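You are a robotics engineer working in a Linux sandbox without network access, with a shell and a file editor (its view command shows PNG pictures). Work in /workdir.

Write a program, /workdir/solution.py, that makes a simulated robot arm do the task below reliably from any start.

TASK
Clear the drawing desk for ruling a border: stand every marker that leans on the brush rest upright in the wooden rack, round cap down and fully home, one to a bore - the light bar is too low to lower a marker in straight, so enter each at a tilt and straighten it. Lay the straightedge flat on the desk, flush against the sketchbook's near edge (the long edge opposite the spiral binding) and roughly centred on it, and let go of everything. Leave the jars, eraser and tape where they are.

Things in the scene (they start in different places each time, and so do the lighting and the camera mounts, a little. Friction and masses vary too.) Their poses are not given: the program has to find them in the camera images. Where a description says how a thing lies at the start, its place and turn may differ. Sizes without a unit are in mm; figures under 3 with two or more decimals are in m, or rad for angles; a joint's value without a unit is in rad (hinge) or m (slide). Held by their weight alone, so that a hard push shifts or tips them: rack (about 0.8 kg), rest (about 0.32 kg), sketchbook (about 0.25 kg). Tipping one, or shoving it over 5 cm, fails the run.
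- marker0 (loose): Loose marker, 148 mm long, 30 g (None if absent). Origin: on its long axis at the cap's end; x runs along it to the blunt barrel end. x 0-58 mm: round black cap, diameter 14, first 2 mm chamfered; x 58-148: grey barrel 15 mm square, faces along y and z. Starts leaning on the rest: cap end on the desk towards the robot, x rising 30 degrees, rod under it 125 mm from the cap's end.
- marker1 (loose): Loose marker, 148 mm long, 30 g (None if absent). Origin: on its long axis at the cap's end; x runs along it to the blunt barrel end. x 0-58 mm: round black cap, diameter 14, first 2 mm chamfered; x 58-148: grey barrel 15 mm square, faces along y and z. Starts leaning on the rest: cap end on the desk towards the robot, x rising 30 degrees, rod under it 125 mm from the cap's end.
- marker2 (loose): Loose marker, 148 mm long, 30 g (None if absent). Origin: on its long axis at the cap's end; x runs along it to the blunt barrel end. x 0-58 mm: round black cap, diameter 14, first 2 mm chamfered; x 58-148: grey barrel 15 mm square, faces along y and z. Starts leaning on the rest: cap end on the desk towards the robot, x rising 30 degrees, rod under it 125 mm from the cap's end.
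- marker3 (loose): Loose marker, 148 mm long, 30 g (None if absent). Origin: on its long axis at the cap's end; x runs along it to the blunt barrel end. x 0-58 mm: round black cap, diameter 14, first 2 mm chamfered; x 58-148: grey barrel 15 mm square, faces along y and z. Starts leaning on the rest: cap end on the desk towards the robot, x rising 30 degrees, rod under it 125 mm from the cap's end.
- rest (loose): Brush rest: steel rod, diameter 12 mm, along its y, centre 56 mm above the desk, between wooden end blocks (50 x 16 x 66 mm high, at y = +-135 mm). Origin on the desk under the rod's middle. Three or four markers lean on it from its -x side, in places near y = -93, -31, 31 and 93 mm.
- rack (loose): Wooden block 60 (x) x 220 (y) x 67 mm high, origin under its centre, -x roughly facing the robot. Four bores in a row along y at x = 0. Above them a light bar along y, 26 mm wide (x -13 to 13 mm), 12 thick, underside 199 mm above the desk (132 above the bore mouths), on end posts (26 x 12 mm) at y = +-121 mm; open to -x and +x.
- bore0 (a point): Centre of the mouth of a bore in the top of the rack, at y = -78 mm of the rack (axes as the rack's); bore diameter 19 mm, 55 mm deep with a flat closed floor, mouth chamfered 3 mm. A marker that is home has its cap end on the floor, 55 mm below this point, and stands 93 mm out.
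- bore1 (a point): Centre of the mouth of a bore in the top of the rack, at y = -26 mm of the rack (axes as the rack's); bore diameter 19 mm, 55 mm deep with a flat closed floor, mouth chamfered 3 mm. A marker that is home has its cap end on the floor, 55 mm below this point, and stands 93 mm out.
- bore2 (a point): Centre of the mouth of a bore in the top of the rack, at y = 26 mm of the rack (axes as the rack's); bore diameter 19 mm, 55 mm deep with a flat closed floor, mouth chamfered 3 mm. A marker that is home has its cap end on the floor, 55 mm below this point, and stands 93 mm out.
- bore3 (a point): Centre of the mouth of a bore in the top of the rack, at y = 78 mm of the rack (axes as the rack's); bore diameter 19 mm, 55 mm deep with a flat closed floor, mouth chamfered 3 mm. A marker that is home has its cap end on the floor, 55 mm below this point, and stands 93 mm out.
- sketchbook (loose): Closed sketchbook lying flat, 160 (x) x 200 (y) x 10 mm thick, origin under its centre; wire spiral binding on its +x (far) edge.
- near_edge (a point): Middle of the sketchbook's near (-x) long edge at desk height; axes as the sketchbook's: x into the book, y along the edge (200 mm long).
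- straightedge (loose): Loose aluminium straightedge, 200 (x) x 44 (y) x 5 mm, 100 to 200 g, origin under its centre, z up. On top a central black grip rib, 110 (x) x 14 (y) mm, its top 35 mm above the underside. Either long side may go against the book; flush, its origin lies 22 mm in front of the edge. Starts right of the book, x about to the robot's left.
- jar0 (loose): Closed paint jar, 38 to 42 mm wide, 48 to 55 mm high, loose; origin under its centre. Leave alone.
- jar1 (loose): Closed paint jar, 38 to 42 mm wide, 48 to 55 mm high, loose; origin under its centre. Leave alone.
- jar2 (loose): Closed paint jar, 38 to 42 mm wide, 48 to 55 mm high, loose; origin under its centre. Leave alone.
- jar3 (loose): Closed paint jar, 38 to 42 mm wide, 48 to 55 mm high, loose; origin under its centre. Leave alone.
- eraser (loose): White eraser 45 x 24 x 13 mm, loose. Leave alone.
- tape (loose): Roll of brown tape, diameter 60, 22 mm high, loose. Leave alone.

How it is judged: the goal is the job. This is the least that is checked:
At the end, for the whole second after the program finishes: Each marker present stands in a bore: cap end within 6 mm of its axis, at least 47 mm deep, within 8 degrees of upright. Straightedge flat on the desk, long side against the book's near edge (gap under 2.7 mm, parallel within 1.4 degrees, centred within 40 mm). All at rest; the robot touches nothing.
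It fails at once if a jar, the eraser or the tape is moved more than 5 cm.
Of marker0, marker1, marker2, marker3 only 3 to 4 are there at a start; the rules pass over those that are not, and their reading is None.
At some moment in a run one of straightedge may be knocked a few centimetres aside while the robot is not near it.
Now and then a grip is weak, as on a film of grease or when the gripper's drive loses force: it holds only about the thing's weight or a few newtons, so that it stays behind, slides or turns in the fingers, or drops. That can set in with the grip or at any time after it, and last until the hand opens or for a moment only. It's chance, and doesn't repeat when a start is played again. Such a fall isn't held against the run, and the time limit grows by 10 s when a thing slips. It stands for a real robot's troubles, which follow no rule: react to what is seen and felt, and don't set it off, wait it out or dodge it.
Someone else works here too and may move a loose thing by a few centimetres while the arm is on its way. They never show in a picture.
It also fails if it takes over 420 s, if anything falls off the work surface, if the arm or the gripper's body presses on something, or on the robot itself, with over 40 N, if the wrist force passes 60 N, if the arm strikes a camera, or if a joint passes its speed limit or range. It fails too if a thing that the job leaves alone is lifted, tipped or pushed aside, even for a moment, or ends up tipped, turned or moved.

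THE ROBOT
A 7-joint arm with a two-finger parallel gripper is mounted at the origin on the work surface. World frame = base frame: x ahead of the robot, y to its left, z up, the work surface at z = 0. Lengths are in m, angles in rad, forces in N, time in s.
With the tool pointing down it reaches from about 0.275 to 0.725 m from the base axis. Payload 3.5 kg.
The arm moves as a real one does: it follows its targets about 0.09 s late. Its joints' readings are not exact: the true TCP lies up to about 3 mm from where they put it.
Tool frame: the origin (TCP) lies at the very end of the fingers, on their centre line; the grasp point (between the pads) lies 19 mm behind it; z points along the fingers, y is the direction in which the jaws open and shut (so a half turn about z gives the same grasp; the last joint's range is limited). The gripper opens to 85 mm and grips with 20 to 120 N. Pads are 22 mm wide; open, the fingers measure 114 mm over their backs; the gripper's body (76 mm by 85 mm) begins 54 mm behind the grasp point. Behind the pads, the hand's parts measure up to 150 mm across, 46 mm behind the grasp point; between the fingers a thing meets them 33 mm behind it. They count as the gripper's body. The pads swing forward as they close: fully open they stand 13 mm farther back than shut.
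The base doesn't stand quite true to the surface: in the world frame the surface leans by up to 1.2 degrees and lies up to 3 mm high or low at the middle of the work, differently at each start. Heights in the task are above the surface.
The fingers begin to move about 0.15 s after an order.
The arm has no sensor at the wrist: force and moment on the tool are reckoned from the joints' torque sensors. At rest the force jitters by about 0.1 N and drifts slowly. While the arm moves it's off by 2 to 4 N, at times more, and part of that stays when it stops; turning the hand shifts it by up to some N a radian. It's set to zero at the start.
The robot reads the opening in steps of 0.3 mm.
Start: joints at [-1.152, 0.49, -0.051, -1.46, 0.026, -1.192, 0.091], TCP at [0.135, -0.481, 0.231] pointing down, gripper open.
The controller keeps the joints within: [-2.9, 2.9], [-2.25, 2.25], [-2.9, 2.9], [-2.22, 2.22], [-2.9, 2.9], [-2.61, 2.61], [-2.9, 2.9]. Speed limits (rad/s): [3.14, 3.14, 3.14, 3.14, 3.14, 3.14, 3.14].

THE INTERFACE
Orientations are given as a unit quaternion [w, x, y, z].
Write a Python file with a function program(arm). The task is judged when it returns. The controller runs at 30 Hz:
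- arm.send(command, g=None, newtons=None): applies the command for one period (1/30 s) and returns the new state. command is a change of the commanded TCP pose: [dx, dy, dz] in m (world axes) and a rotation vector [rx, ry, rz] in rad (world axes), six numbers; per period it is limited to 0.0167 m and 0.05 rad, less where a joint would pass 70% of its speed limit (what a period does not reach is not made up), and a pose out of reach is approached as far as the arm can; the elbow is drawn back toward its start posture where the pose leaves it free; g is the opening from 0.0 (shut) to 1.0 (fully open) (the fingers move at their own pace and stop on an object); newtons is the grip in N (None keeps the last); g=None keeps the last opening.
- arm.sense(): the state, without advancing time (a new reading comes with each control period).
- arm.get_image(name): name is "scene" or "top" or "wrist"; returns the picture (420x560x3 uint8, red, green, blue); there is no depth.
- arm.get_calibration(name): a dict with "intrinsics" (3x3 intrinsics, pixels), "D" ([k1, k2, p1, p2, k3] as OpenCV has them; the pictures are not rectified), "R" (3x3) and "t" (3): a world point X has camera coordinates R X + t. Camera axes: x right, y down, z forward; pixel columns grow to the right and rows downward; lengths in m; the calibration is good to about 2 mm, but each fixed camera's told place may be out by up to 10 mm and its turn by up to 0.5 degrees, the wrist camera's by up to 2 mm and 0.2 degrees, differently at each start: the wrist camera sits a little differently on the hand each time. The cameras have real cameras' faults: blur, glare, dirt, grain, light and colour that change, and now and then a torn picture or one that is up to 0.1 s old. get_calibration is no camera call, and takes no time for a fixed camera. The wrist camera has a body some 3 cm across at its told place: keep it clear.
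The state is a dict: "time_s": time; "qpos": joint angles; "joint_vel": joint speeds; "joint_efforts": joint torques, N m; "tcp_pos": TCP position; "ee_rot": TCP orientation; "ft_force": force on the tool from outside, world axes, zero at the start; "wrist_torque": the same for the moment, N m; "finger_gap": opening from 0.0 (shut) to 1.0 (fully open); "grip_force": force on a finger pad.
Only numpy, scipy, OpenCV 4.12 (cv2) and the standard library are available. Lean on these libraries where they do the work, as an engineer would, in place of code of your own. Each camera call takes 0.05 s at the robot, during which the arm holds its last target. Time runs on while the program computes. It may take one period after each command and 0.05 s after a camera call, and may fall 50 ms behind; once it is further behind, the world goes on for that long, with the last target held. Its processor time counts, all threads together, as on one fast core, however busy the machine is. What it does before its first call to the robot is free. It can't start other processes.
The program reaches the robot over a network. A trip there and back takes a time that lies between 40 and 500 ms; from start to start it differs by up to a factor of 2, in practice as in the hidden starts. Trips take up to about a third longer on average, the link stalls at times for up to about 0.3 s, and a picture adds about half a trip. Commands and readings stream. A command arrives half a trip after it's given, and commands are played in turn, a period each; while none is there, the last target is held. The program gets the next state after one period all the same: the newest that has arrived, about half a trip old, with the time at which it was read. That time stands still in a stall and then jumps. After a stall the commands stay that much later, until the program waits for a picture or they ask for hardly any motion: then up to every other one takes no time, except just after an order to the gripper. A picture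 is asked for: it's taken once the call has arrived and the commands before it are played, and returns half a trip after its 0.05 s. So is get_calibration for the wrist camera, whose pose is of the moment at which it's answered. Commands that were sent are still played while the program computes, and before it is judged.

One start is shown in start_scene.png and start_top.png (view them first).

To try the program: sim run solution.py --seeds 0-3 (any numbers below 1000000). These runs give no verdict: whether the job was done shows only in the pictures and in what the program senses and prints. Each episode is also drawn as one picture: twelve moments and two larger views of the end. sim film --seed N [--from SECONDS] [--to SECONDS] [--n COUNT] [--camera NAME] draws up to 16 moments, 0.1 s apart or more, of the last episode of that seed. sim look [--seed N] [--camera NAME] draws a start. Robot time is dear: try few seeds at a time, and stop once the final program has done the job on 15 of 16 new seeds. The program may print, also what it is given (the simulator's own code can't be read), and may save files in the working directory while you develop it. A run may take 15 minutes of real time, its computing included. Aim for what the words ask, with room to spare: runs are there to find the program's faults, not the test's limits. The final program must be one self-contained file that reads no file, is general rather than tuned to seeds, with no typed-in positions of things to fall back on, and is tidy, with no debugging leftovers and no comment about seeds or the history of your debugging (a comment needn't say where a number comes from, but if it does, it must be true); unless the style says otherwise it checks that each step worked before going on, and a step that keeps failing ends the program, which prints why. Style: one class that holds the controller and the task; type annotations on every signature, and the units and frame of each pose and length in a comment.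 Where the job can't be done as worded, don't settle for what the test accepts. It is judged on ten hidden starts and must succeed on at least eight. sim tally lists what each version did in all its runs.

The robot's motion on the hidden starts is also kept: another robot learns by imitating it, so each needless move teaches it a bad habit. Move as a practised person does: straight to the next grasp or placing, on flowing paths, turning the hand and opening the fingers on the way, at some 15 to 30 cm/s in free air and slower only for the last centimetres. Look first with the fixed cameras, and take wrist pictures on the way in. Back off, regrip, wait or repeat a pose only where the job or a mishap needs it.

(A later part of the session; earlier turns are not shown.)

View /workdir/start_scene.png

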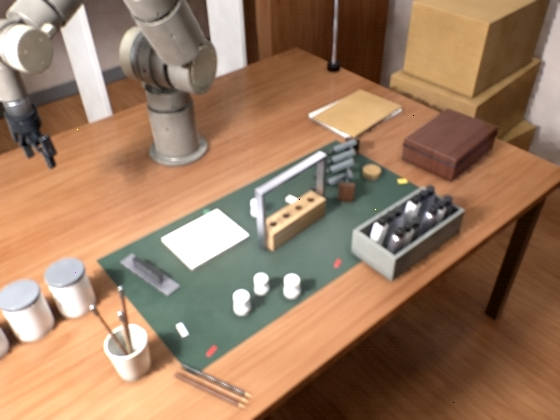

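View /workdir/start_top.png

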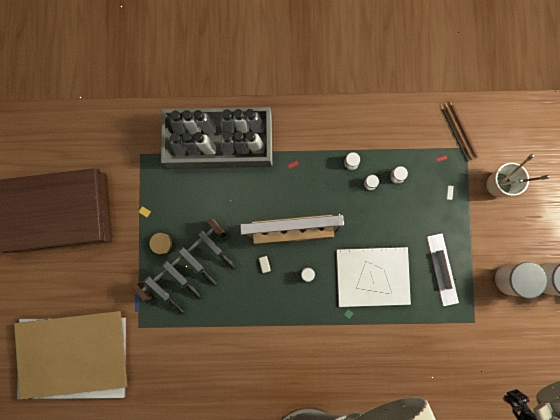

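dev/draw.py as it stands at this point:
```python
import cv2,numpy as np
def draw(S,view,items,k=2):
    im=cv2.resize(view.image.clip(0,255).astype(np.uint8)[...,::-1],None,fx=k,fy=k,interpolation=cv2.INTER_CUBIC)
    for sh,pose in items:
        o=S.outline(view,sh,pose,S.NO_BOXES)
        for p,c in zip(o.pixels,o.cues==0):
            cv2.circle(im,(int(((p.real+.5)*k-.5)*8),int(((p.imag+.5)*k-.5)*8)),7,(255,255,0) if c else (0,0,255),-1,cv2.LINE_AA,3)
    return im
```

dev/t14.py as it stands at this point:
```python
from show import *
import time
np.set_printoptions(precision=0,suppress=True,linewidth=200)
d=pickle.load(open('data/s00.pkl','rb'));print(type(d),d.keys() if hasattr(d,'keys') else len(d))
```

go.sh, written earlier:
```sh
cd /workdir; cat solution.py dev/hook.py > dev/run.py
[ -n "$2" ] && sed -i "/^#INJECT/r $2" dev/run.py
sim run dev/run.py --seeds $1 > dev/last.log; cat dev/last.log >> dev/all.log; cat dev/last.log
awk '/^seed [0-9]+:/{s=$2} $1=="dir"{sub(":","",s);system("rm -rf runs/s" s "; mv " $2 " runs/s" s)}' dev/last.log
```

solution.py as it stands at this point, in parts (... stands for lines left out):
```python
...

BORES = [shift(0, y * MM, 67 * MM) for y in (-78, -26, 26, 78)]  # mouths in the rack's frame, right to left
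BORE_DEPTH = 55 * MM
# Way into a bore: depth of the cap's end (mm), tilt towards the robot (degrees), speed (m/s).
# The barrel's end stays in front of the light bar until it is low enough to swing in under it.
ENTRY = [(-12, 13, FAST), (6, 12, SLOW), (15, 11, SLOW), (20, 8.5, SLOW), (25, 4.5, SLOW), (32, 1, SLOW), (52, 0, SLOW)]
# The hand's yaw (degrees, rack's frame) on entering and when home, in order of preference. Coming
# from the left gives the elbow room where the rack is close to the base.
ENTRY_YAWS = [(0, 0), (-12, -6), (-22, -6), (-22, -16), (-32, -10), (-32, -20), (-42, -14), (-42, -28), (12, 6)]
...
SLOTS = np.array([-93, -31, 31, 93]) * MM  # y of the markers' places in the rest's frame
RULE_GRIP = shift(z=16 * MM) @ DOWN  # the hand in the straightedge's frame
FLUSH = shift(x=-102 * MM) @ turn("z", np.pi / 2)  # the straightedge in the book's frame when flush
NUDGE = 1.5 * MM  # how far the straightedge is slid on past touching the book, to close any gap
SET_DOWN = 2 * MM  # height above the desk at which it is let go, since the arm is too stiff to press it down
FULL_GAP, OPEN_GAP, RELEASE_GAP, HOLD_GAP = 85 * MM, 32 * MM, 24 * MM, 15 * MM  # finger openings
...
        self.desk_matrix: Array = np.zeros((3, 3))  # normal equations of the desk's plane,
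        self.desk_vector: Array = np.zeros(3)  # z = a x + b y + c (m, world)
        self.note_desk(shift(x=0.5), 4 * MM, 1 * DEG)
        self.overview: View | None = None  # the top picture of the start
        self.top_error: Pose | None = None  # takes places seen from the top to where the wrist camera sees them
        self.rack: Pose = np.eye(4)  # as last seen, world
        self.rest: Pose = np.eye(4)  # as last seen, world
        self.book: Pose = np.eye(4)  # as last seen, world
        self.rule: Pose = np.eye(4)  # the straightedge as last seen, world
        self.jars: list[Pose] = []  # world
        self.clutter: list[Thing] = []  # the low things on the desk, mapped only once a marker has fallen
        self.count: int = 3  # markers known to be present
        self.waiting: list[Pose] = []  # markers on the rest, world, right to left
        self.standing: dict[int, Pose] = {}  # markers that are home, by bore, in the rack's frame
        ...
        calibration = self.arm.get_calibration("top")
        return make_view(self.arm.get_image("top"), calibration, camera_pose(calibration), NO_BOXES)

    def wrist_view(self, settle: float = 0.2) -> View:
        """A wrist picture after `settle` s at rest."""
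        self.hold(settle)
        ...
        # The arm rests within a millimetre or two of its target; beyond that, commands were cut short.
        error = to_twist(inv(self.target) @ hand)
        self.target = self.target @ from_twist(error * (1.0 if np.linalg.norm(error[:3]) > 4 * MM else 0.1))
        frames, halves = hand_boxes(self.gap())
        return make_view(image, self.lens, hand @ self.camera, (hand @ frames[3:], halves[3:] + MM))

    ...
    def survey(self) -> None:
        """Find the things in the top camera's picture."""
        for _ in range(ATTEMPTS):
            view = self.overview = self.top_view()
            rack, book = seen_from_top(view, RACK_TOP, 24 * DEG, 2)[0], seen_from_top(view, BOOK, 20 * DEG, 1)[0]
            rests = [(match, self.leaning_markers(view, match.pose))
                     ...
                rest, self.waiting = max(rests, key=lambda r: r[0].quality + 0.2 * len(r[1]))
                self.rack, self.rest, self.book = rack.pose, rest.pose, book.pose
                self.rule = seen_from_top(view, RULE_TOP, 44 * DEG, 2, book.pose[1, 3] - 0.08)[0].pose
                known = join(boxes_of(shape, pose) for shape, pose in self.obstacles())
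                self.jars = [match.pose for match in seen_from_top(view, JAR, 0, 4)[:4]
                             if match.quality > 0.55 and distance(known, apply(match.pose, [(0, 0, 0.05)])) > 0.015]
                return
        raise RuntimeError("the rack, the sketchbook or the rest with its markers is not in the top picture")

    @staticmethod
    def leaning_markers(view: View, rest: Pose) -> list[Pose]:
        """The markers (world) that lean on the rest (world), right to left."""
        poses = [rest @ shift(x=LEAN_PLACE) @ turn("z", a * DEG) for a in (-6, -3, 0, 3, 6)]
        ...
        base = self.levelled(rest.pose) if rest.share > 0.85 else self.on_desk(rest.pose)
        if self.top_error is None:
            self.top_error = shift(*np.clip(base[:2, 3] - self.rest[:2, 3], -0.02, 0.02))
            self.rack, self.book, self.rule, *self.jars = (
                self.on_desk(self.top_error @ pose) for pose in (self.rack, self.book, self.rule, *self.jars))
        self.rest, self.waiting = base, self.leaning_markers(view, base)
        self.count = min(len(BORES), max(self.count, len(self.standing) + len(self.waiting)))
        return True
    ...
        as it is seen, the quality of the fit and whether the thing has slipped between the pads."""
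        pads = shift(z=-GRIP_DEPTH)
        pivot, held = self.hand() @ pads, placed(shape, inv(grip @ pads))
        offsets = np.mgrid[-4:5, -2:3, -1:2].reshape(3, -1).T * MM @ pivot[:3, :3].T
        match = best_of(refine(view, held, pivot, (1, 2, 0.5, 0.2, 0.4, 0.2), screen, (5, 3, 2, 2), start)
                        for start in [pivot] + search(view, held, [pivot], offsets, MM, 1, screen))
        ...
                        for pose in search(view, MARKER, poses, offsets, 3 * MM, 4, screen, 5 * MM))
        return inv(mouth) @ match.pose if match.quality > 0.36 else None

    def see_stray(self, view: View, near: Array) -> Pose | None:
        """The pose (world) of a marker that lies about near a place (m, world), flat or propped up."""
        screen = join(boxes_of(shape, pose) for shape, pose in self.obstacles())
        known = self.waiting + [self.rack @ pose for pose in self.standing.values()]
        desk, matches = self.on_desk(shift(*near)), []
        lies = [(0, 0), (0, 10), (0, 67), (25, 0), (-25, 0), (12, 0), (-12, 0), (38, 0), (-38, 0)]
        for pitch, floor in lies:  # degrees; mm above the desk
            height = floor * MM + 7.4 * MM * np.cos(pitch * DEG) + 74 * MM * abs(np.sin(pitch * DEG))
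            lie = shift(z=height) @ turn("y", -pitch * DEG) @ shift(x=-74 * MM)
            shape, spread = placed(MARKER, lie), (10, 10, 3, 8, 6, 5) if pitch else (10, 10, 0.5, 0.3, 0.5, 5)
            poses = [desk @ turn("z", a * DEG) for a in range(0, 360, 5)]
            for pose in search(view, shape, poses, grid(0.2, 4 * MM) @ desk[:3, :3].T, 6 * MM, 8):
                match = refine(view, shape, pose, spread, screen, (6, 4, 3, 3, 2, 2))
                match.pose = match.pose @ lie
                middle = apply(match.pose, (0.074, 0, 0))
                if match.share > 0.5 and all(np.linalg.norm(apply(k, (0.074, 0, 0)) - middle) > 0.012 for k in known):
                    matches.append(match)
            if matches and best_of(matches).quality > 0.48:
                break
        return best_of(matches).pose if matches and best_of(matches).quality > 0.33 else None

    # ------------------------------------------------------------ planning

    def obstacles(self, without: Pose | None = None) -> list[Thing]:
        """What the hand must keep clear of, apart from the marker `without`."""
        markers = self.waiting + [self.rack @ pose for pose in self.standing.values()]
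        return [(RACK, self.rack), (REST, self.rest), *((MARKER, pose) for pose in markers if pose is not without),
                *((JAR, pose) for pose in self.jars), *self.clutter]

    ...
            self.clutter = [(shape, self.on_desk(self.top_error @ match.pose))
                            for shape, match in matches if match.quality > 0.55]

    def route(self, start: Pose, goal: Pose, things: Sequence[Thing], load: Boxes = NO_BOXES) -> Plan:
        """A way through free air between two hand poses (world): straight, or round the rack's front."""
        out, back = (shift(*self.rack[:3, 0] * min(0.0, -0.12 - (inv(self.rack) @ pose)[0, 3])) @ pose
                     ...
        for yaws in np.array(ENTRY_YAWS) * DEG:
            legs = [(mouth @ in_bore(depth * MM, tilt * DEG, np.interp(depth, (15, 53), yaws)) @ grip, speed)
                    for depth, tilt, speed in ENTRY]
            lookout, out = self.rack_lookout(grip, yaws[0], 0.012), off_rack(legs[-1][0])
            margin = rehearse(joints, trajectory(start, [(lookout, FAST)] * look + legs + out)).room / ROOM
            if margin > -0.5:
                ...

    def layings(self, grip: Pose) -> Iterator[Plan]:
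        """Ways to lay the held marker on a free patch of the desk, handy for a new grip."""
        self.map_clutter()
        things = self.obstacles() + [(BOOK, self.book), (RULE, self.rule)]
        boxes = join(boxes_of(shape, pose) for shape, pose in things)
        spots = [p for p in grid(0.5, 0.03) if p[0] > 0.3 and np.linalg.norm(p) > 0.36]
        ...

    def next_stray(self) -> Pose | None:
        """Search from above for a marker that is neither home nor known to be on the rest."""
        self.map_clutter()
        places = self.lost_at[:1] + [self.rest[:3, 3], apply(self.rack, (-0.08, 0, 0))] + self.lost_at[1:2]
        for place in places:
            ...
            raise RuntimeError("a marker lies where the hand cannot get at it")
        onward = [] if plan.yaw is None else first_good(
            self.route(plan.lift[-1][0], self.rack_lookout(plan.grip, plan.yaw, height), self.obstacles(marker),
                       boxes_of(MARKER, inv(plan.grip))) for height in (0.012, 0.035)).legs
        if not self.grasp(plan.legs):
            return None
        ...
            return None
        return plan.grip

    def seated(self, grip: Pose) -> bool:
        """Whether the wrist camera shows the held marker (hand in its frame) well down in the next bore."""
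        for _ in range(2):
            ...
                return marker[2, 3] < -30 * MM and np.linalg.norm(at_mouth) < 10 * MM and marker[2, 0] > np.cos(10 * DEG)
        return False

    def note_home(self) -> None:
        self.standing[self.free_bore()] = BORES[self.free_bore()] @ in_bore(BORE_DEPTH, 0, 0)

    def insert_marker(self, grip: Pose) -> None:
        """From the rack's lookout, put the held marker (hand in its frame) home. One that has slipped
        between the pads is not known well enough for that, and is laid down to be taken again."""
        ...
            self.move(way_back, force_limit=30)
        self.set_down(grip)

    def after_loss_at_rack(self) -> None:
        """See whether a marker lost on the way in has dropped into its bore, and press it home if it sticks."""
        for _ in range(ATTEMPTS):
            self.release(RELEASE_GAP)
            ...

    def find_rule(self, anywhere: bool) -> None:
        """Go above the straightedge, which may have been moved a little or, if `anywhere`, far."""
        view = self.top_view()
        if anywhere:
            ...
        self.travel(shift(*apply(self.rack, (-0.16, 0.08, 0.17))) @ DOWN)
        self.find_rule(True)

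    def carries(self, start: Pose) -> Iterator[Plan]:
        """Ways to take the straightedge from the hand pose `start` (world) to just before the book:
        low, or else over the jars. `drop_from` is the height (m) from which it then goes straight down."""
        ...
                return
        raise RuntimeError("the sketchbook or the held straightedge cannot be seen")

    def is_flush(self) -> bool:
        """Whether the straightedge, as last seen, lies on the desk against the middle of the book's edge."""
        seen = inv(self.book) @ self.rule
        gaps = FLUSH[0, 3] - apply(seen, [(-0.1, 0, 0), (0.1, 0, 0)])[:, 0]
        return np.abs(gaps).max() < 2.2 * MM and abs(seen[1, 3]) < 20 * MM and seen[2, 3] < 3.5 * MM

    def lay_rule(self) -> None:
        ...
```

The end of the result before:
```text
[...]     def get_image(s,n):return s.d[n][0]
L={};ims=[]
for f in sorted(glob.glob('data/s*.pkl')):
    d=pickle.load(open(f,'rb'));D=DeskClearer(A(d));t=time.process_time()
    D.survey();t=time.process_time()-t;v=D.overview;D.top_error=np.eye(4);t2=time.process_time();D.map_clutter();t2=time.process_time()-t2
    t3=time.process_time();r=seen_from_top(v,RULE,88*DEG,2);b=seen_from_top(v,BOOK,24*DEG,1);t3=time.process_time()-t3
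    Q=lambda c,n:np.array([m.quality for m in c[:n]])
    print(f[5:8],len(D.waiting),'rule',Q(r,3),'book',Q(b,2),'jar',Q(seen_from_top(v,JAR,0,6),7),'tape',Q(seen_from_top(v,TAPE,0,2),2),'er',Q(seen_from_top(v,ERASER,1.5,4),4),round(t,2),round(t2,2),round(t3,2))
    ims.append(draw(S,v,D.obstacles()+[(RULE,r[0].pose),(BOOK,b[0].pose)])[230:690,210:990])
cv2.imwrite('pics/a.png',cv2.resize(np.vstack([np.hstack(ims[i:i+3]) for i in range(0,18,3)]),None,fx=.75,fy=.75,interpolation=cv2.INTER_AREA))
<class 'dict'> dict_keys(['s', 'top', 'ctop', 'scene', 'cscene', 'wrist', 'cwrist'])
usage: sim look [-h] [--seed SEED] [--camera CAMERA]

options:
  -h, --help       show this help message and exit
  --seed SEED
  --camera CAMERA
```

```bash
cd /workdir && export OMP_NUM_THREADS=1 OPENBLAS_NUM_THREADS=1; cat > dev/t14.py <<'E'
import pickle,glob,time,sys;sys.path.insert(0,'.')
import solution as S
from solution import *
from draw import draw
np.set_printoptions(precision=0,suppress=True,linewidth=200)
class A:
    def __init__(s,d):s.d=d
    def sense(s):return s.d['s']
    def get_calibration(s,n):return s.d.get('c'+n,s.d['ctop'])
    def get_image(s,n):return s.d[n][0]
ims=[]
for f in sorted(glob.glob('data/s*.pkl')):
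    d=pickle.load(open(f,'rb'));D=DeskClearer(A(d));t=time.process_time()
    D.survey();t=time.process_time()-t;v=D.overview;D.top_error=np.eye(4);t2=time.process_time();D.map_clutter();t2=time.process_time()-t2
    B=inv(D.book);out=[]
    for sh,p in [(JAR,j) for j in D.jars]+D.clutter+[(REST,D.rest)]:
        P=apply(B@p,sh.points[sh.offsets==0]);o=np.abs(P[:,:2]-[-.102,0])-[.022,.1];dd=np.linalg.norm(np.maximum(o,0),axis=1)+np.minimum(o.max(1),0)
        if dd.min()<.04:out.append(('J' if sh is JAR else 'T' if sh is TAPE else 'E' if sh is ERASER else 'R',round(dd.min()*1e3),(B@p)[:2,3]*1e3))
    print(f[5:8],len(D.jars),len(D.clutter),round(t,2),round(t2,2),out)
    ims.append(draw(S,v,D.obstacles()+[(RULE,D.rule),(BOOK,D.book),(RULE,D.book@FLUSH)])[230:690,210:990])
cv2.imwrite('pics/a.png',cv2.resize(np.vstack([np.hstack(ims[i:i+3]) for i in range(0,18,3)]),None,fx=.75,fy=.75,interpolation=cv2.INTER_AREA))
E
python3 dev/t14.py
```

View /workdir/pics/a.png

```text
s00 2 2 1.4 0.93 []
s01 4 2 1.31 0.54 []
s02 4 2 1.0 0.57 [('J', 10, array([-147.,  119.]))]
s03 3 2 0.94 0.51 [('E', -3, array([-145.,   83.])), ('R', 35, array([-119.,  280.]))]
s04 4 2 0.95 0.58 []
s05 4 2 0.98 0.52 []
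s06 2 2 0.93 0.55 []
s07 4 2 0.96 0.51 []
s08 4 2 0.97 0.54 []
s09 4 2 1.04 0.55 []
s10 4 2 1.03 0.56 [('J', 27, array([-144.,  143.]))]
s11 4 2 0.96 0.58 []
s12 4 1 1.04 0.55 [('J', 6, array([-150.,   90.]))]
s13 4 2 0.98 0.55 []
s14 4 2 0.96 0.54 []
s15 4 2 0.98 0.49 []
s16 4 2 0.93 0.49 []
s17 4 2 1.03 0.6 [('E', 23, array([-118.,  136.]))]
```

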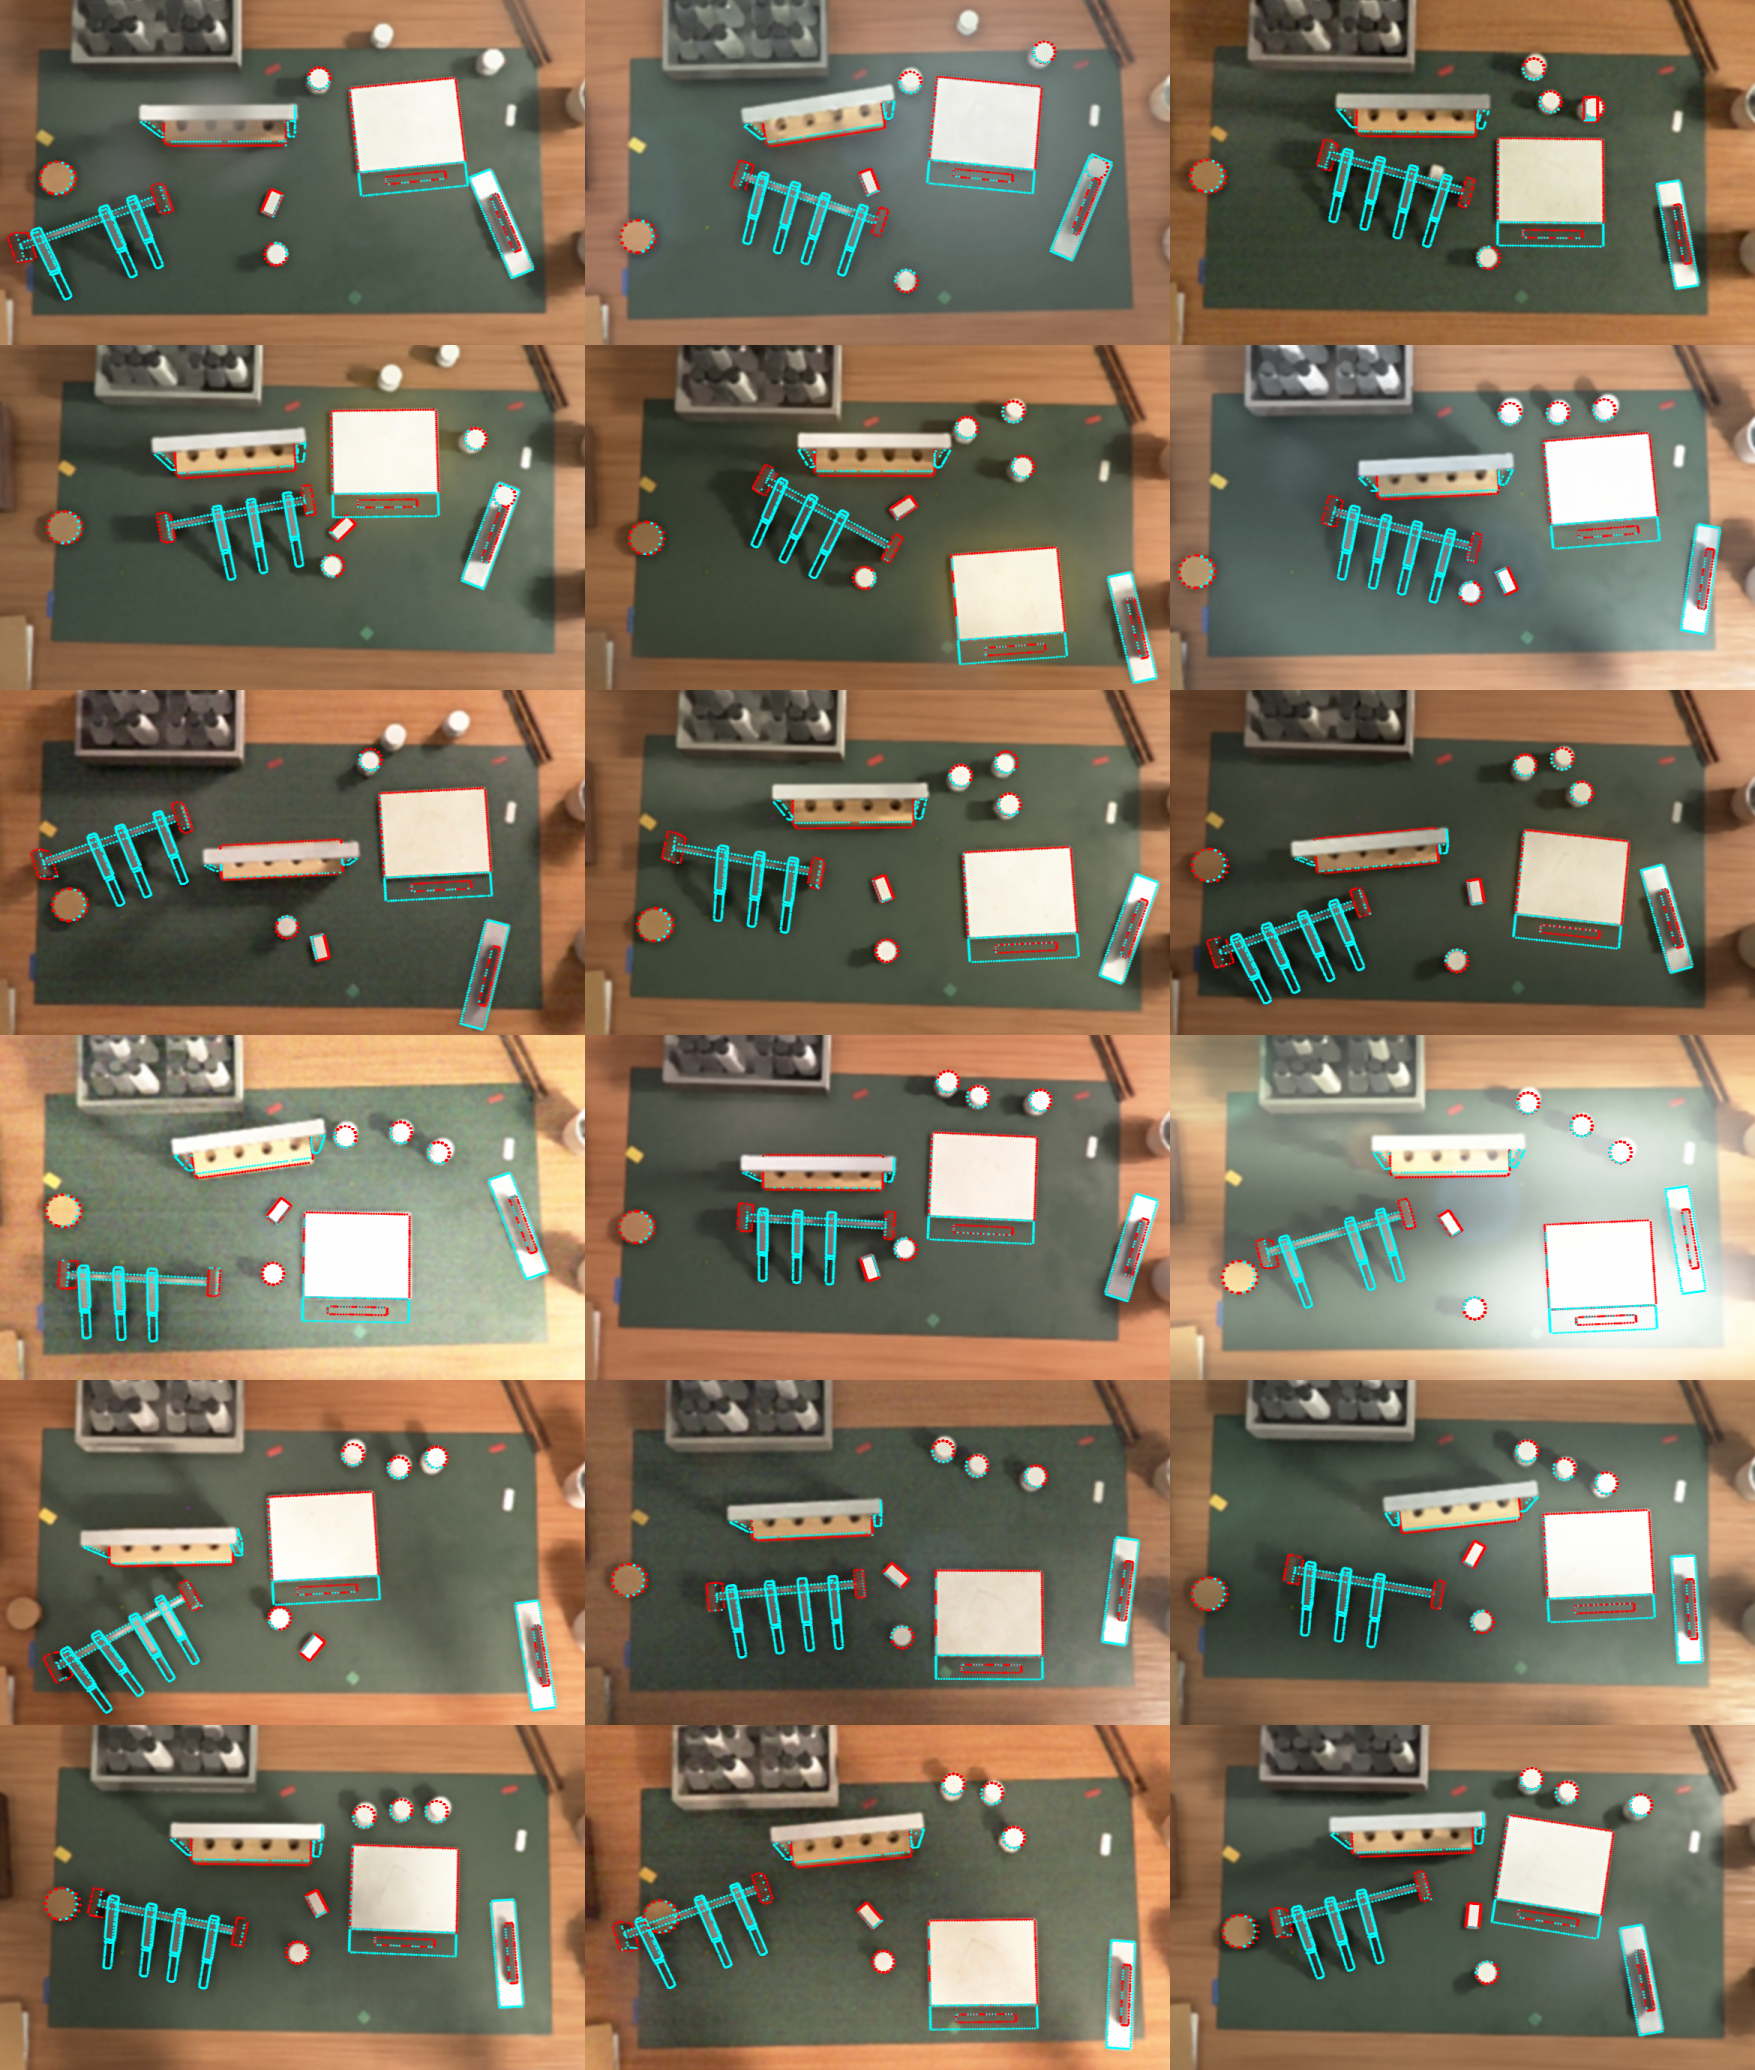

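```bash
cd /workdir && export OMP_NUM_THREADS=1 OPENBLAS_NUM_THREADS=1; cp solution.py dev/v2.py; cat > dev/e30.py <<'E'
exec(open('dev/ed.py').read())
between("# Way into a bore:","# The hand's yaw",'''# Way into a bore: depth of the cap's end (mm), tilt towards the robot (degrees), speed (m/s). The arm
# settles on the first slow leg, before the cap reaches the mouth. The barrel's end stays in front of
# the light bar until it is low enough to swing in under it.
ENTRY = [(-22, 13, FAST), (-2, 12.5, 0.04), (6, 12, SLOW), (15, 11, SLOW), (20, 8.5, SLOW), (25, 4.5, SLOW),
         (32, 1, SLOW), (52, 0, SLOW)]
LOOKOUT_HEIGHTS = 0.02, 0.038  # m, of the cap above the mouths while the rack is looked at: as a rule, at most
''')
rep("self.rack_lookout(grip, yaws[0], 0.012)","self.rack_lookout(grip, yaws[0], LOOKOUT_HEIGHTS[0])")
rep("for height in (0.012, 0.035)).legs","for height in LOOKOUT_HEIGHTS).legs")
rep("        self.overview: View | None = None  # the top picture of the start\n","")
between("        self.jars: list[Pose]","        self.count: int","        self.clutter: list[Thing] = []  # the jars, the eraser and the tape, world\n")
rep("view = self.overview = self.top_view()","view = self.top_view()")
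between("                known = join(boxes_of(shape, pose) for shape, pose in self.obstacles())\n                self.jars","        raise RuntimeError(\"the rack, the sk",'''                self.map_clutter(view)
                return
''')
rep('''    @staticmethod
    def leaning_markers''','''    def map_clutter(self, view: View) -> None:
        """Find the things that are to be left alone in the top picture, beside what is known already."""
        for shape, swing, keep, count in ((JAR, 0, 4, 4), (ERASER, 88 * DEG, 2, 2), (TAPE, 0, 1, 1)):
            known = [(RACK, self.rack), (BOOK, self.book), (RULE, self.rule), *self.clutter]
            boxes = join(boxes_of(*thing) for thing in known)
            self.clutter += [(shape, match.pose) for match in seen_from_top(view, shape, swing, keep)
                             if match.quality > 0.55 and distance(boxes, match.pose[None, :3, 3]) > 0.012][:count]

    @staticmethod
    def leaning_markers''')
between("            self.rack, self.book, self.rule, *self.jars = (","        self.rest, self.waiting = base",'''            self.rack, self.book, self.rule = (self.on_desk(self.top_error @ pose)
                                               for pose in (self.rack, self.book, self.rule))
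            self.clutter = [(shape, self.on_desk(self.top_error @ pose)) for shape, pose in self.clutter]
''')
between("        return [(RACK, self.rack), (REST, self.rest)","    def route(",'''        return [(RACK, self.rack), (REST, self.rest), *self.clutter,
                *((MARKER, pose) for pose in markers if pose is not without)]

''')
s=s.replace("        self.map_clutter()\n","")
between("    def wrist_view(","        frames, halves = hand_boxes(self.gap())",'''    def wrist_view(self, touching: bool = False) -> View:
        """A wrist picture with the arm at rest, in free air or `touching` something."""
        self.hold(0.07 if touching else 0.2)
        image = self.arm.get_image("wrist")
        self.state = self.arm.sense()
        hand = self.hand()
        if not touching:  # a free arm rests within 2 mm of its target unless commands were cut short
            error = to_twist(inv(self.target) @ hand)
            self.target = self.target @ from_twist(error * (1.0 if np.linalg.norm(error[:3]) > 4 * MM else 0.1))
''')
rep("np.mgrid[-4:5, -2:3, -1:2]","np.mgrid[-4:5, -3:4, -1:2]")
between("    def seated(","    def note_home",'''    def is_in_bore(self, grip: Pose) -> bool:
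        """Whether a marker held with the hand at `grip` in its frame is so deep in the next bore that it will
        slide home when it is let go."""
        marker = inv(self.rack @ BORES[self.free_bore()]) @ self.hand() @ inv(grip)
        at_mouth = apply(marker, (-marker[2, 3] / marker[2, 0], 0, 0))
        return marker[2, 3] < -26 * MM and np.linalg.norm(at_mouth) < 12 * MM and marker[2, 0] > np.cos(14 * DEG)

''')
between("    def insert_marker(","    def after_loss_at_rack",'''    def look_at_rack(self, grip: Pose) -> Match:
        """From the rack's lookout, see the rack and how the marker is held (see `see_held`)."""
        for _ in range(ATTEMPTS):
            view = self.wrist_view()
            held = self.see_held(view, MARKER, grip)
            rack_seen = self.see_rack(view, boxes_of(MARKER, self.hand() @ inv(held.pose)))
            if self.empty() or rack_seen and held.quality > 0.3:
                return held
        if not rack_seen:
            raise RuntimeError("the rack cannot be seen")
        return SimpleNamespace(pose=grip, quality=0.0, slipped=True)

    def enter(self, plan: Plan, grip: Pose) -> bool:
        """Take the held marker (hand in its frame) into the next bore and let go of it. If it
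        does not go in, return to the lookout with it and give False."""
        smooth = self.move(plan.legs, abort=self.empty, force_limit=10)
        inside, sure = smooth or self.is_in_bore(grip), False
        if inside and not self.empty():
            held = self.see_held(self.wrist_view(touching=True), MARKER, grip, boxes_of(RACK, self.rack))
            sure = smooth and held.quality > 0.35 and not held.slipped
            inside = self.is_in_bore(held.pose)
        if self.empty():
            self.lose_marker()
            self.check_bore()
        elif inside:
            self.release(RELEASE_GAP)
            self.departure = off_rack(self.target)
            if sure:
                self.note_home()
            else:
                self.lost_at.insert(0, self.hand()[:3, 3])
                self.check_bore()
        else:
            print("A marker has not gone into its bore; backing out.")
            legs = [(pose, MEDIUM) for pose, _ in plan.legs[::-1] if pose[2, 3] > self.target[2, 3]]
            self.move(legs + [(shift(z=0.016) @ plan.legs[0][0], SLOW),
                              (self.rack_lookout(grip, plan.yaw, LOOKOUT_HEIGHTS[1]), MEDIUM)], force_limit=40)
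            return False
        return True

    def insert_marker(self, grip: Pose) -> None:
        """From the rack's lookout, put the held marker (hand in its frame) home. One that has slipped
        between the pads is not known well enough for that, and is laid down to be taken again."""
        for tries in range(3):
            held = self.look_at_rack(grip)
            if self.empty():
                self.lose_marker()
                return
            if held.slipped or tries == 2:
                break
            plan = first_good(self.entries(self.target, self.state["qpos"], held.pose, self.obstacles(), False))
            if plan.margin <= -1:
                break
            if self.enter(plan, held.pose):
                if tries == 0 and held.quality > 0.42:  # it was on the centre line, which shows the camera's error
                    self.camera = shift(y=-0.6 * inv(held.pose)[1, 3]) @ self.camera
                return
        self.set_down(held.pose)

''')
rep('''    def after_loss_at_rack(self) -> None:
        """See whether a marker lost on the way in has dropped into its bore, and press it home if it sticks."""''','''    def check_bore(self) -> None:
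        """See whether a marker that has left the hand is home in the next bore, and press it home if it sticks."""''')
between("    def carries(","    def is_flush",'''    def berths(self) -> Iterator[Plan]:
        """Places for the straightedge (book's frame) along the book's edge, the middle one first."""
        load = boxes_of(RULE, inv(RULE_GRIP))
        for along in SIDESTEPS:
            place = shift(y=along) @ FLUSH
            hand = self.book @ shift(x=-STANDOFF) @ place @ RULE_GRIP
            room = clearance(hand[None], OPEN_GAP, self.obstacles(), load)
            yield SimpleNamespace(place=place, margin=room / (2.5 * CLEAR))

    def carries(self, start: Pose) -> Iterator[Plan]:
        """Ways to take the straightedge from the hand pose `start` (world) to just before the book:
        low, or else over the jars. `drop_from` is the height (m) from which it then goes straight down."""
        berth = first_good(self.berths()).place
        places = sorted((berth, berth @ turn("z", np.pi)), key=lambda place: -(self.book @ place)[:3, 0] @ start[:3, 0])
        load = boxes_of(RULE, inv(RULE_GRIP))
        for place, (height, drop_from) in itertools.product(places, ((0.045, 0.034), (0.09, 0.088))):
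            lookout, above = (self.book @ shift(x, 0, z) @ place @ RULE_GRIP
                              for x, z in ((-0.03, height), (-STANDOFF, drop_from)))
            legs = lift(start, max(0.0, lookout[2, 3] - start[2, 3])) + [(lookout, FAST)]
            path = trajectory(start, legs + [(above, FAST)])
            margin = min(rehearse(self.state["qpos"], path).room / ROOM,
                         clearance(path[12:], HOLD_GAP, self.obstacles(), load) / (4 * CLEAR))
            yield SimpleNamespace(margin=margin, legs=legs, place=place, drop_from=drop_from)

    def place_rule(self, plan: Plan) -> None:
        """Set the held straightedge down at the book's edge, sliding it the last bit up to the book."""
        planned = self.book
        for _ in range(ATTEMPTS):
            view = self.wrist_view()
            if self.empty():
                return
            held = self.see_held(view, RULE, RULE_GRIP)
            if held.quality > 0.3 and self.see_book(view, self.hand() @ inv(held.pose)):
                if np.linalg.norm((self.book - planned)[:2, 3]) > 15 * MM:  # the book has been moved
                    plan = first_good(self.carries(self.target))
                floor = SET_DOWN + max(0.0, self.on_desk(self.book)[2, 3] - self.book[2, 3]) + 3 * MM * held.slipped
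                stages = [(-STANDOFF, plan.drop_from, MEDIUM), (-STANDOFF, floor + 0.012, MEDIUM),
                          (-STANDOFF, floor + MM, SLOW), (NUDGE, floor, 0.02)]  # x and z (m, book's frame), speed
                self.move([(self.book @ shift(x, 0, z) @ plan.place @ held.pose, speed) for x, z, speed in stages],
                          abort=self.empty, force_limit=12)
                return
        raise RuntimeError("the sketchbook or the held straightedge cannot be seen")

''')
rep("abs(seen[1, 3]) < 20 * MM","abs(seen[1, 3]) < 37 * MM")
rep("NUDGE = 1.5","""SIDESTEPS = np.array([0, -12, 12, -22, 22, -32, 32]) * MM  # off the edge's middle, if a thing is in the way there
STANDOFF = 3.5 * MM  # its distance from the book while it is lowered
NUDGE = 1.5""")
rep("# how far the straightedge is slid on past","# how far it is slid on past")
between("    def see_stray(","    # ------------------------------------------------------------ planning",'''    def see_stray(self, view: View, near: Array) -> Pose | None:
        """The pose (world) of a marker that lies about near a place (m, world), flat or propped up."""
        screen = join(boxes_of(*thing) for thing in self.obstacles())
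        supports = join([screen, boxes_of(BOOK, self.book), boxes_of(RULE, self.rule)])
        axis = np.outer(np.linspace(0.004, 0.144, 15), (1, 0, 0))  # m, the marker's frame
        desk, best = self.on_desk(shift(*near)), SimpleNamespace(pose=None, quality=0.35)
        lies = [(0, 0), (0, 10), (0, 67), (25, 0), (-25, 0), (12, 0), (-12, 0), (38, 0), (-38, 0)]
        for pitch, floor in lies:  # degrees; mm above the desk
            height = floor * MM + 7.4 * MM * np.cos(pitch * DEG) + 74 * MM * abs(np.sin(pitch * DEG))
            lie = shift(z=height) @ turn("y", -pitch * DEG) @ shift(x=-74 * MM)
            shape, spread = placed(MARKER, lie), (10, 10, 3, 8, 6, 5) if pitch else (10, 10, 0.5, 0.3, 0.5, 5)
            poses = [desk @ turn("z", a * DEG) for a in range(0, 360, 5)]
            for pose in search(view, shape, poses, grid(0.2, 4 * MM) @ desk[:3, :3].T, 6 * MM, 8):
                match = refine(view, shape, pose, spread, screen, (6, 4, 3, 3, 2, 2))
                match.pose = match.pose @ lie
                room = distance(supports, apply(match.pose, axis))
                if match.share > 0.5 and room > -2 * MM and (pitch == floor == 0 or room < 13 * MM):
                    best = best_of([best, match])
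            if best.quality > 0.48:
                break
        return best.pose

''')
save()
h=open('dev/hook.py').read()
i=h.index("    def seated(");j=h.index("    def is_flush")
h=h[:i]+'''    def enter(self,plan,grip):
        n=len(_L['states']);M=inv(self.rack@BORES[self.free_bore()]);L=_L['states'];r=super().enter(plan,grip);L=L[n:]
        c=np.array([(M@kinematics(s[5])[0]@inv(grip))[:3,3]*1e3 for s in L]);F=np.array([s[2]-L[0][2] for s in L]);k=np.argmax(c[:,2]<3)
        self.say('enter',r,'cap',c[k].round(1),'F',F[k:].min(0).round(),F[k:].max(0).round(),'end',c[-1].round(1),F[-1].round(),'yaw',round(plan.yaw/DEG));return r
'''+h[j:]
open('dev/hook.py','w').write(h)
E
python3 dev/e30.py; sed -i 's/;v=D.overview;D.top_error=np.eye(4);t2=time.process_time();D.map_clutter();t2=time.process_time()-t2/;v=D.top_view();t2=time.process_time();b=first_good(D.berths());p=first_good(D.carries(D.rule@RULE_GRIP));t2=time.process_time()-t2/; s/\[(JAR,j) for j in D.jars\]+//; s/len(D.jars),/round(b.margin,2),b.place[1,3],round(p.margin,2),p.drop_from,/' dev/t14.py; python3 dev/t14.py; cat > dev/f.sh <<'E'
bash dev/go.sh $1 $2 | grep -v -E "leaning \[|grasp True|  dir|drawn|printed"
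E
bash dev/f.sh 3-5
```

```text
seed 3: ran (88.89 s, 6.87 s of it while the program computed)
  peaks (forces smoothed over 0.04 s; joint_speed as a share of its limit): {'wrist_N': 6.1, 'joint_speed': 0.59}; upsets: ['rack was moved 25 mm at 5.3 s', 'straightedge knocked at 39.0 s']
      12.0 v4 held SLIP [ 0.  -0.1 -4.1 -0.  -0.4  0.1] [0.39 0.38 0.54 0.54 0.46 0.3 ]
      12.0 v4 rack True [-9.8 16.7  4.1  0.2 -0.8 -0.4] [0.8  0.79 0.1 ]
    Laying a marker down for a new grip.
      18.6 v5 stray (array([0.286, 0.028, 0.004]), array([1.   , 0.009, 0.013])) [0.66 0.5  0.47 0.39 0.33 0.3 ]
      25.3 v6 held SLIP [-2.6  0.1 -7.1  0.  -2.9  0.1] [0.43 0.42 0.59 0.51 0.49 0.57]
      25.3 v6 rack True [ 0.8  2.2  1.5 -0.1 -0.6 -0. ] [0.83 0.6  0.84]
    Laying a marker down for a new grip.
      31.8 v7 stray (array([0.279, 0.021, 0.003]), array([0.993, 0.114, 0.019])) [0.65 0.51 0.51 0.5  0.33 0.27]
      38.5 v8 held SLIP [-3.   0.6 -2.9 -0.1 -1.8 -0.1] [0.31 0.38 0.44 0.55 0.57 0.5 ]
      38.5 v8 rack True [ 0.5  0.5 -0.8  0.2 -0.2  0.2] [0.84 0.62 0.84]
    Laying a marker down for a new grip.
      45.0 v9 stray (array([0.279, 0.024, 0.002]), array([0.997, 0.08 , 0.022])) [0.64 0.56 0.52 0.51 0.41 0.35]
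      51.9 v10 held  [-2.4  0.5 -0.3 -0.1 -0.2 -0. ] [0.3  0.51]
      51.9 v10 rack True [-0.1 -0.2  0.1 -0.1 -0.  -0.1] [0.84 0.6  0.85]
      55.0 v11 held  [ 0.3  0.1 -0.1  0.   0.   0. ] [0.54 0.5 ]
      55.2 v11 enter True cap [0.6 1.1 1.7] F [-0. -1.  0.] [1. 1. 3.] end [  0.    0.6 -49. ] [ 0. -0.  2.] yaw 0
      62.0 v13 held  [-0.1  0.1 -0.4  0.  -0.4  0. ] [0.56 0.52]
      62.0 v13 rack True [-2.5 -2.1 -1.1  0.   0.7 -0. ] [0.65 0.26 0.66]
      65.2 v14 held  [ 0.7  0.  -0.  -0.  -0.3 -0.1] [0.45 0.45 0.48 0.39 0.08 0.16]
      65.5 v14 enter True cap [0.  0.3 2.2] F [-1. -1. -1.] [1. 1. 2.] end [ -0.4  -0.1 -49.5] [-1. -1.  1.] yaw 0
      72.6 v16 held  [ 0.2 -0.4 -0.2 -0.  -0.5  0. ] [0.47 0.46 0.43 0.54 0.02 0.42]
      72.6 v16 rack True [ 1.6  0.4  2.6  0.2 -0.3 -0.1] [0.66 0.26 0.66]
      75.9 v17 held  [ 0.4  0.   0.  -0.  -0.  -0. ] [0.47 0.47 0.41 0.07 0.43 0.06]
      76.2 v17 enter True cap [0.  0.2 2.9] F [-0. -2. -2.] [3. 1. 1.] end [ -0.4  -0.  -50. ] [ 0. -1.  0.] yaw 0
       low margin carries berths 0.08
      84.2 v20 held  [ 0.5  0.2 -0.4  0.  -0.3 -0.1] [0.86 0.86]
      87.3 v21 flush True [ -0.1  -0.3 -32.   -0.2] [0.92 0.63 0.93 0.98 0.53 0.98]
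      87.3 v21 DONE track [ 0.1  0.2 -0.1] [0.3 0.4 0.6]
seed 4: ran (52.96 s, 3.14 s of it while the program computed)
  peaks (forces smoothed over 0.04 s; joint_speed as a share of its limit): {'wrist_N': 8.52, 'joint_speed': 0.55}
      13.0 v4 held  [-1.   0.1  0.3  0.  -0.3  0.1] [0.6  0.55]
      13.0 v4 rack True [-0.2 -4.6  1.6 -0.3  0.   0.2] [0.69 0.38 0.69]
      16.3 v5 held  [ 0.7  0.1 -0.  -0.1 -0.5 -0. ] [0.59 0.57]
      16.6 v5 enter True cap [0.3 0.4 1.9] F [-1. -2. -1.] [5. 0. 3.] end [ -0.7   0.1 -39.1] [-0. -1.  0.] yaw 0
      23.2 v6 move True dF [ 5.   3.1 12.6] gap 14.4
      24.0 v7 held  [1.3 0.7 0.1 0.  0.2 0. ] [0.62 0.64]
      24.0 v7 rack True [-0.1 -1.6  1.7 -0.1  0.4 -0.3] [0.59 0.26 0.58]
      27.4 v8 held  [ 0.5 -0.1 -0.  -0.  -0.1 -0. ] [0.59 0.59]
      27.6 v8 enter True cap [0.1 0.1 2.3] F [-0.  1. -0.] [5. 3. 4.] end [ -0.3  -0.1 -41.5] [-0.  1.  0.] yaw 0
      35.2 v10 held  [ 0.1  0.2  0.2 -0.   0.1 -0.1] [0.55 0.49]
      35.2 v10 rack True [-0.2 -0.4  0.1  0.2 -0.1  0.1] [0.59 0.35 0.59]
      38.8 v11 held  [ 0.7 -0.   0.2 -0.1 -0.2 -0.1] [0.59 0.59]
      39.0 v11 enter True cap [-0.  -0.1  2.2] F [-0.  0. -1.] [5. 4. 4.] end [  0.1  -0.6 -32. ] [1. 2. 3.] yaw 0
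      47.2 v13 move True dF [ 3.5  5.3 12.1] gap 13.5
      48.1 v14 held  [ 0.5 -0.1 -0.3 -0.  -0.  -0. ] [0.86 0.86]
      51.3 v15 flush True [-0.9 -1.2  0.6 -0. ] [0.9  0.61 0.39 0.62 0.68 0.68]
      51.3 v15 DONE track [0.4 0.2 0.2] [0.4 0.6 0.7]
seed 5: ran (70.78 s, 5.55 s of it while the program computed)
  peaks (forces smoothed over 0.04 s; joint_speed as a share of its limit): {'wrist_N': 26.22, 'joint_speed': 0.58}; upsets: ['straightedge knocked at 22.8 s']
      12.8 v4 held  [ 0.2 -0.2  0.2  0.  -0.1  0. ] [0.46 0.48 0.39 0.47 0.04 0.51]
      12.8 v4 rack True [ 0.1 -1.4  1.7 -0.   0.1  0.2] [0.59 0.51 0.6 ]
      16.3 v5 held  [ 0.   0.1 -0.   0.  -0.1  0. ] [0.57 0.57]
      16.6 v5 enter True cap [0.2 0.3 1.8] F [-1. -4. -1.] [2. 1. 3.] end [  0.8  -0.  -40.3] [-1. -1.  1.] yaw -12
      23.7 v7 held  [ 0.8 -0.6  0.1 -0.   0.1 -0. ] [0.52 0.51]
      23.7 v7 rack True [-1.  -1.8  2.7  0.4 -0.4 -0.3] [0.65 0.26 0.49]
      27.0 v8 held  [ 0.  -0.  -0.1 -0.  -0.1  0. ] [0.56 0.56]
      27.3 v8 enter True cap [0.1 0.2 2.6] F [-0. -1. -1.] [4. 2. 4.] end [  1.    0.6 -43.3] [0. 2. 1.] yaw -12
      34.4 v10 held  [ 1.4 -0.5  0.5 -0.   0.3  0. ] [0.49 0.52]
      34.4 v10 rack True [-0.5  0.6 -1.   0.5  0.2  0.1] [0.6  0.17 0.6 ]
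      37.9 v11 held  [ 0.1 -0.2 -0.   0.   0.1  0. ] [0.58 0.58]
      38.1 v11 enter True cap [-0.1 -0.2  2.2] F [-1. -2. -2.] [4. 2. 3.] end [  1.1  -0.  -40.6] [-0. -1.  1.] yaw -12
      45.3 v13 held  [ 0.2 -0.8  0.1  0.  -0.   0. ] [0.49 0.5  0.54 0.51 0.32 0.03]
      45.3 v13 rack True [-0.6  0.4  0.1  0.1 -0.1  0.1] [0.67 0.09 0.66]
      48.7 v14 held SLIP [-3.7  1.5  4.6  0.  -4.7  0. ] [0.23 0.44 0.48 0.66 0.46 0.59]
      51.4 v15 rack True [ 2.8  0.9 -1.5  0.  -0.3  0.2] [0.77 0.39 0.76]
      51.4 v15 in_bore (array([ 0.002,  0.001, -0.047]), array([-0.102, -0.001,  0.995])) [0.43 0.65 0.47 0.43]
      56.4 v15 move True dF [13.5  4.4 26. ] gap 24.0
      57.4 v16 rack True [ 0.   0.1  0.3 -0.1  0.1  0.1] [0.76 0.42 0.75]
      57.4 v16 in_bore (array([ 0.002, -0.002, -0.051]), array([-0.096, -0.008,  0.995])) [0.55 0.31 0.38 0.52]
      57.4 v16 enter True cap [0.1 0.1 2.2] F [-4. -1. -1.] [4. 1. 7.] end [ -0.    0.  -43.4] [-1. -0.  0.] yaw 0
      65.2 v18 move True dF [ 3.1  3.6 11.7] gap 13.2
      65.9 v19 held  [ 0.2  1.2 -0.5 -0.  -0.  -0.2] [0.81 0.81]
      69.2 v20 flush True [-0.2 -0.2  0.6  0.1] [0.87 0.55 0.42 0.98 0.59 0.98]
      69.2 v20 DONE track [ 0.1  0.2 -0.1] [0.5 0.5 0.7]
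3 run
Traceback (most recent call last):
  File "/workdir/dev/t14.py", line 19, in <module>
    print(f[5:8],round(b.margin,2),b.place[1,3],round(p.margin,2),p.drop_from,len(D.clutter),round(t,2),round(t2,2),out)
                                                      ^^^^^^^^
AttributeError: 'numpy.ndarray' object has no attribute 'margin'. Did you mean: 'argmin'?
```

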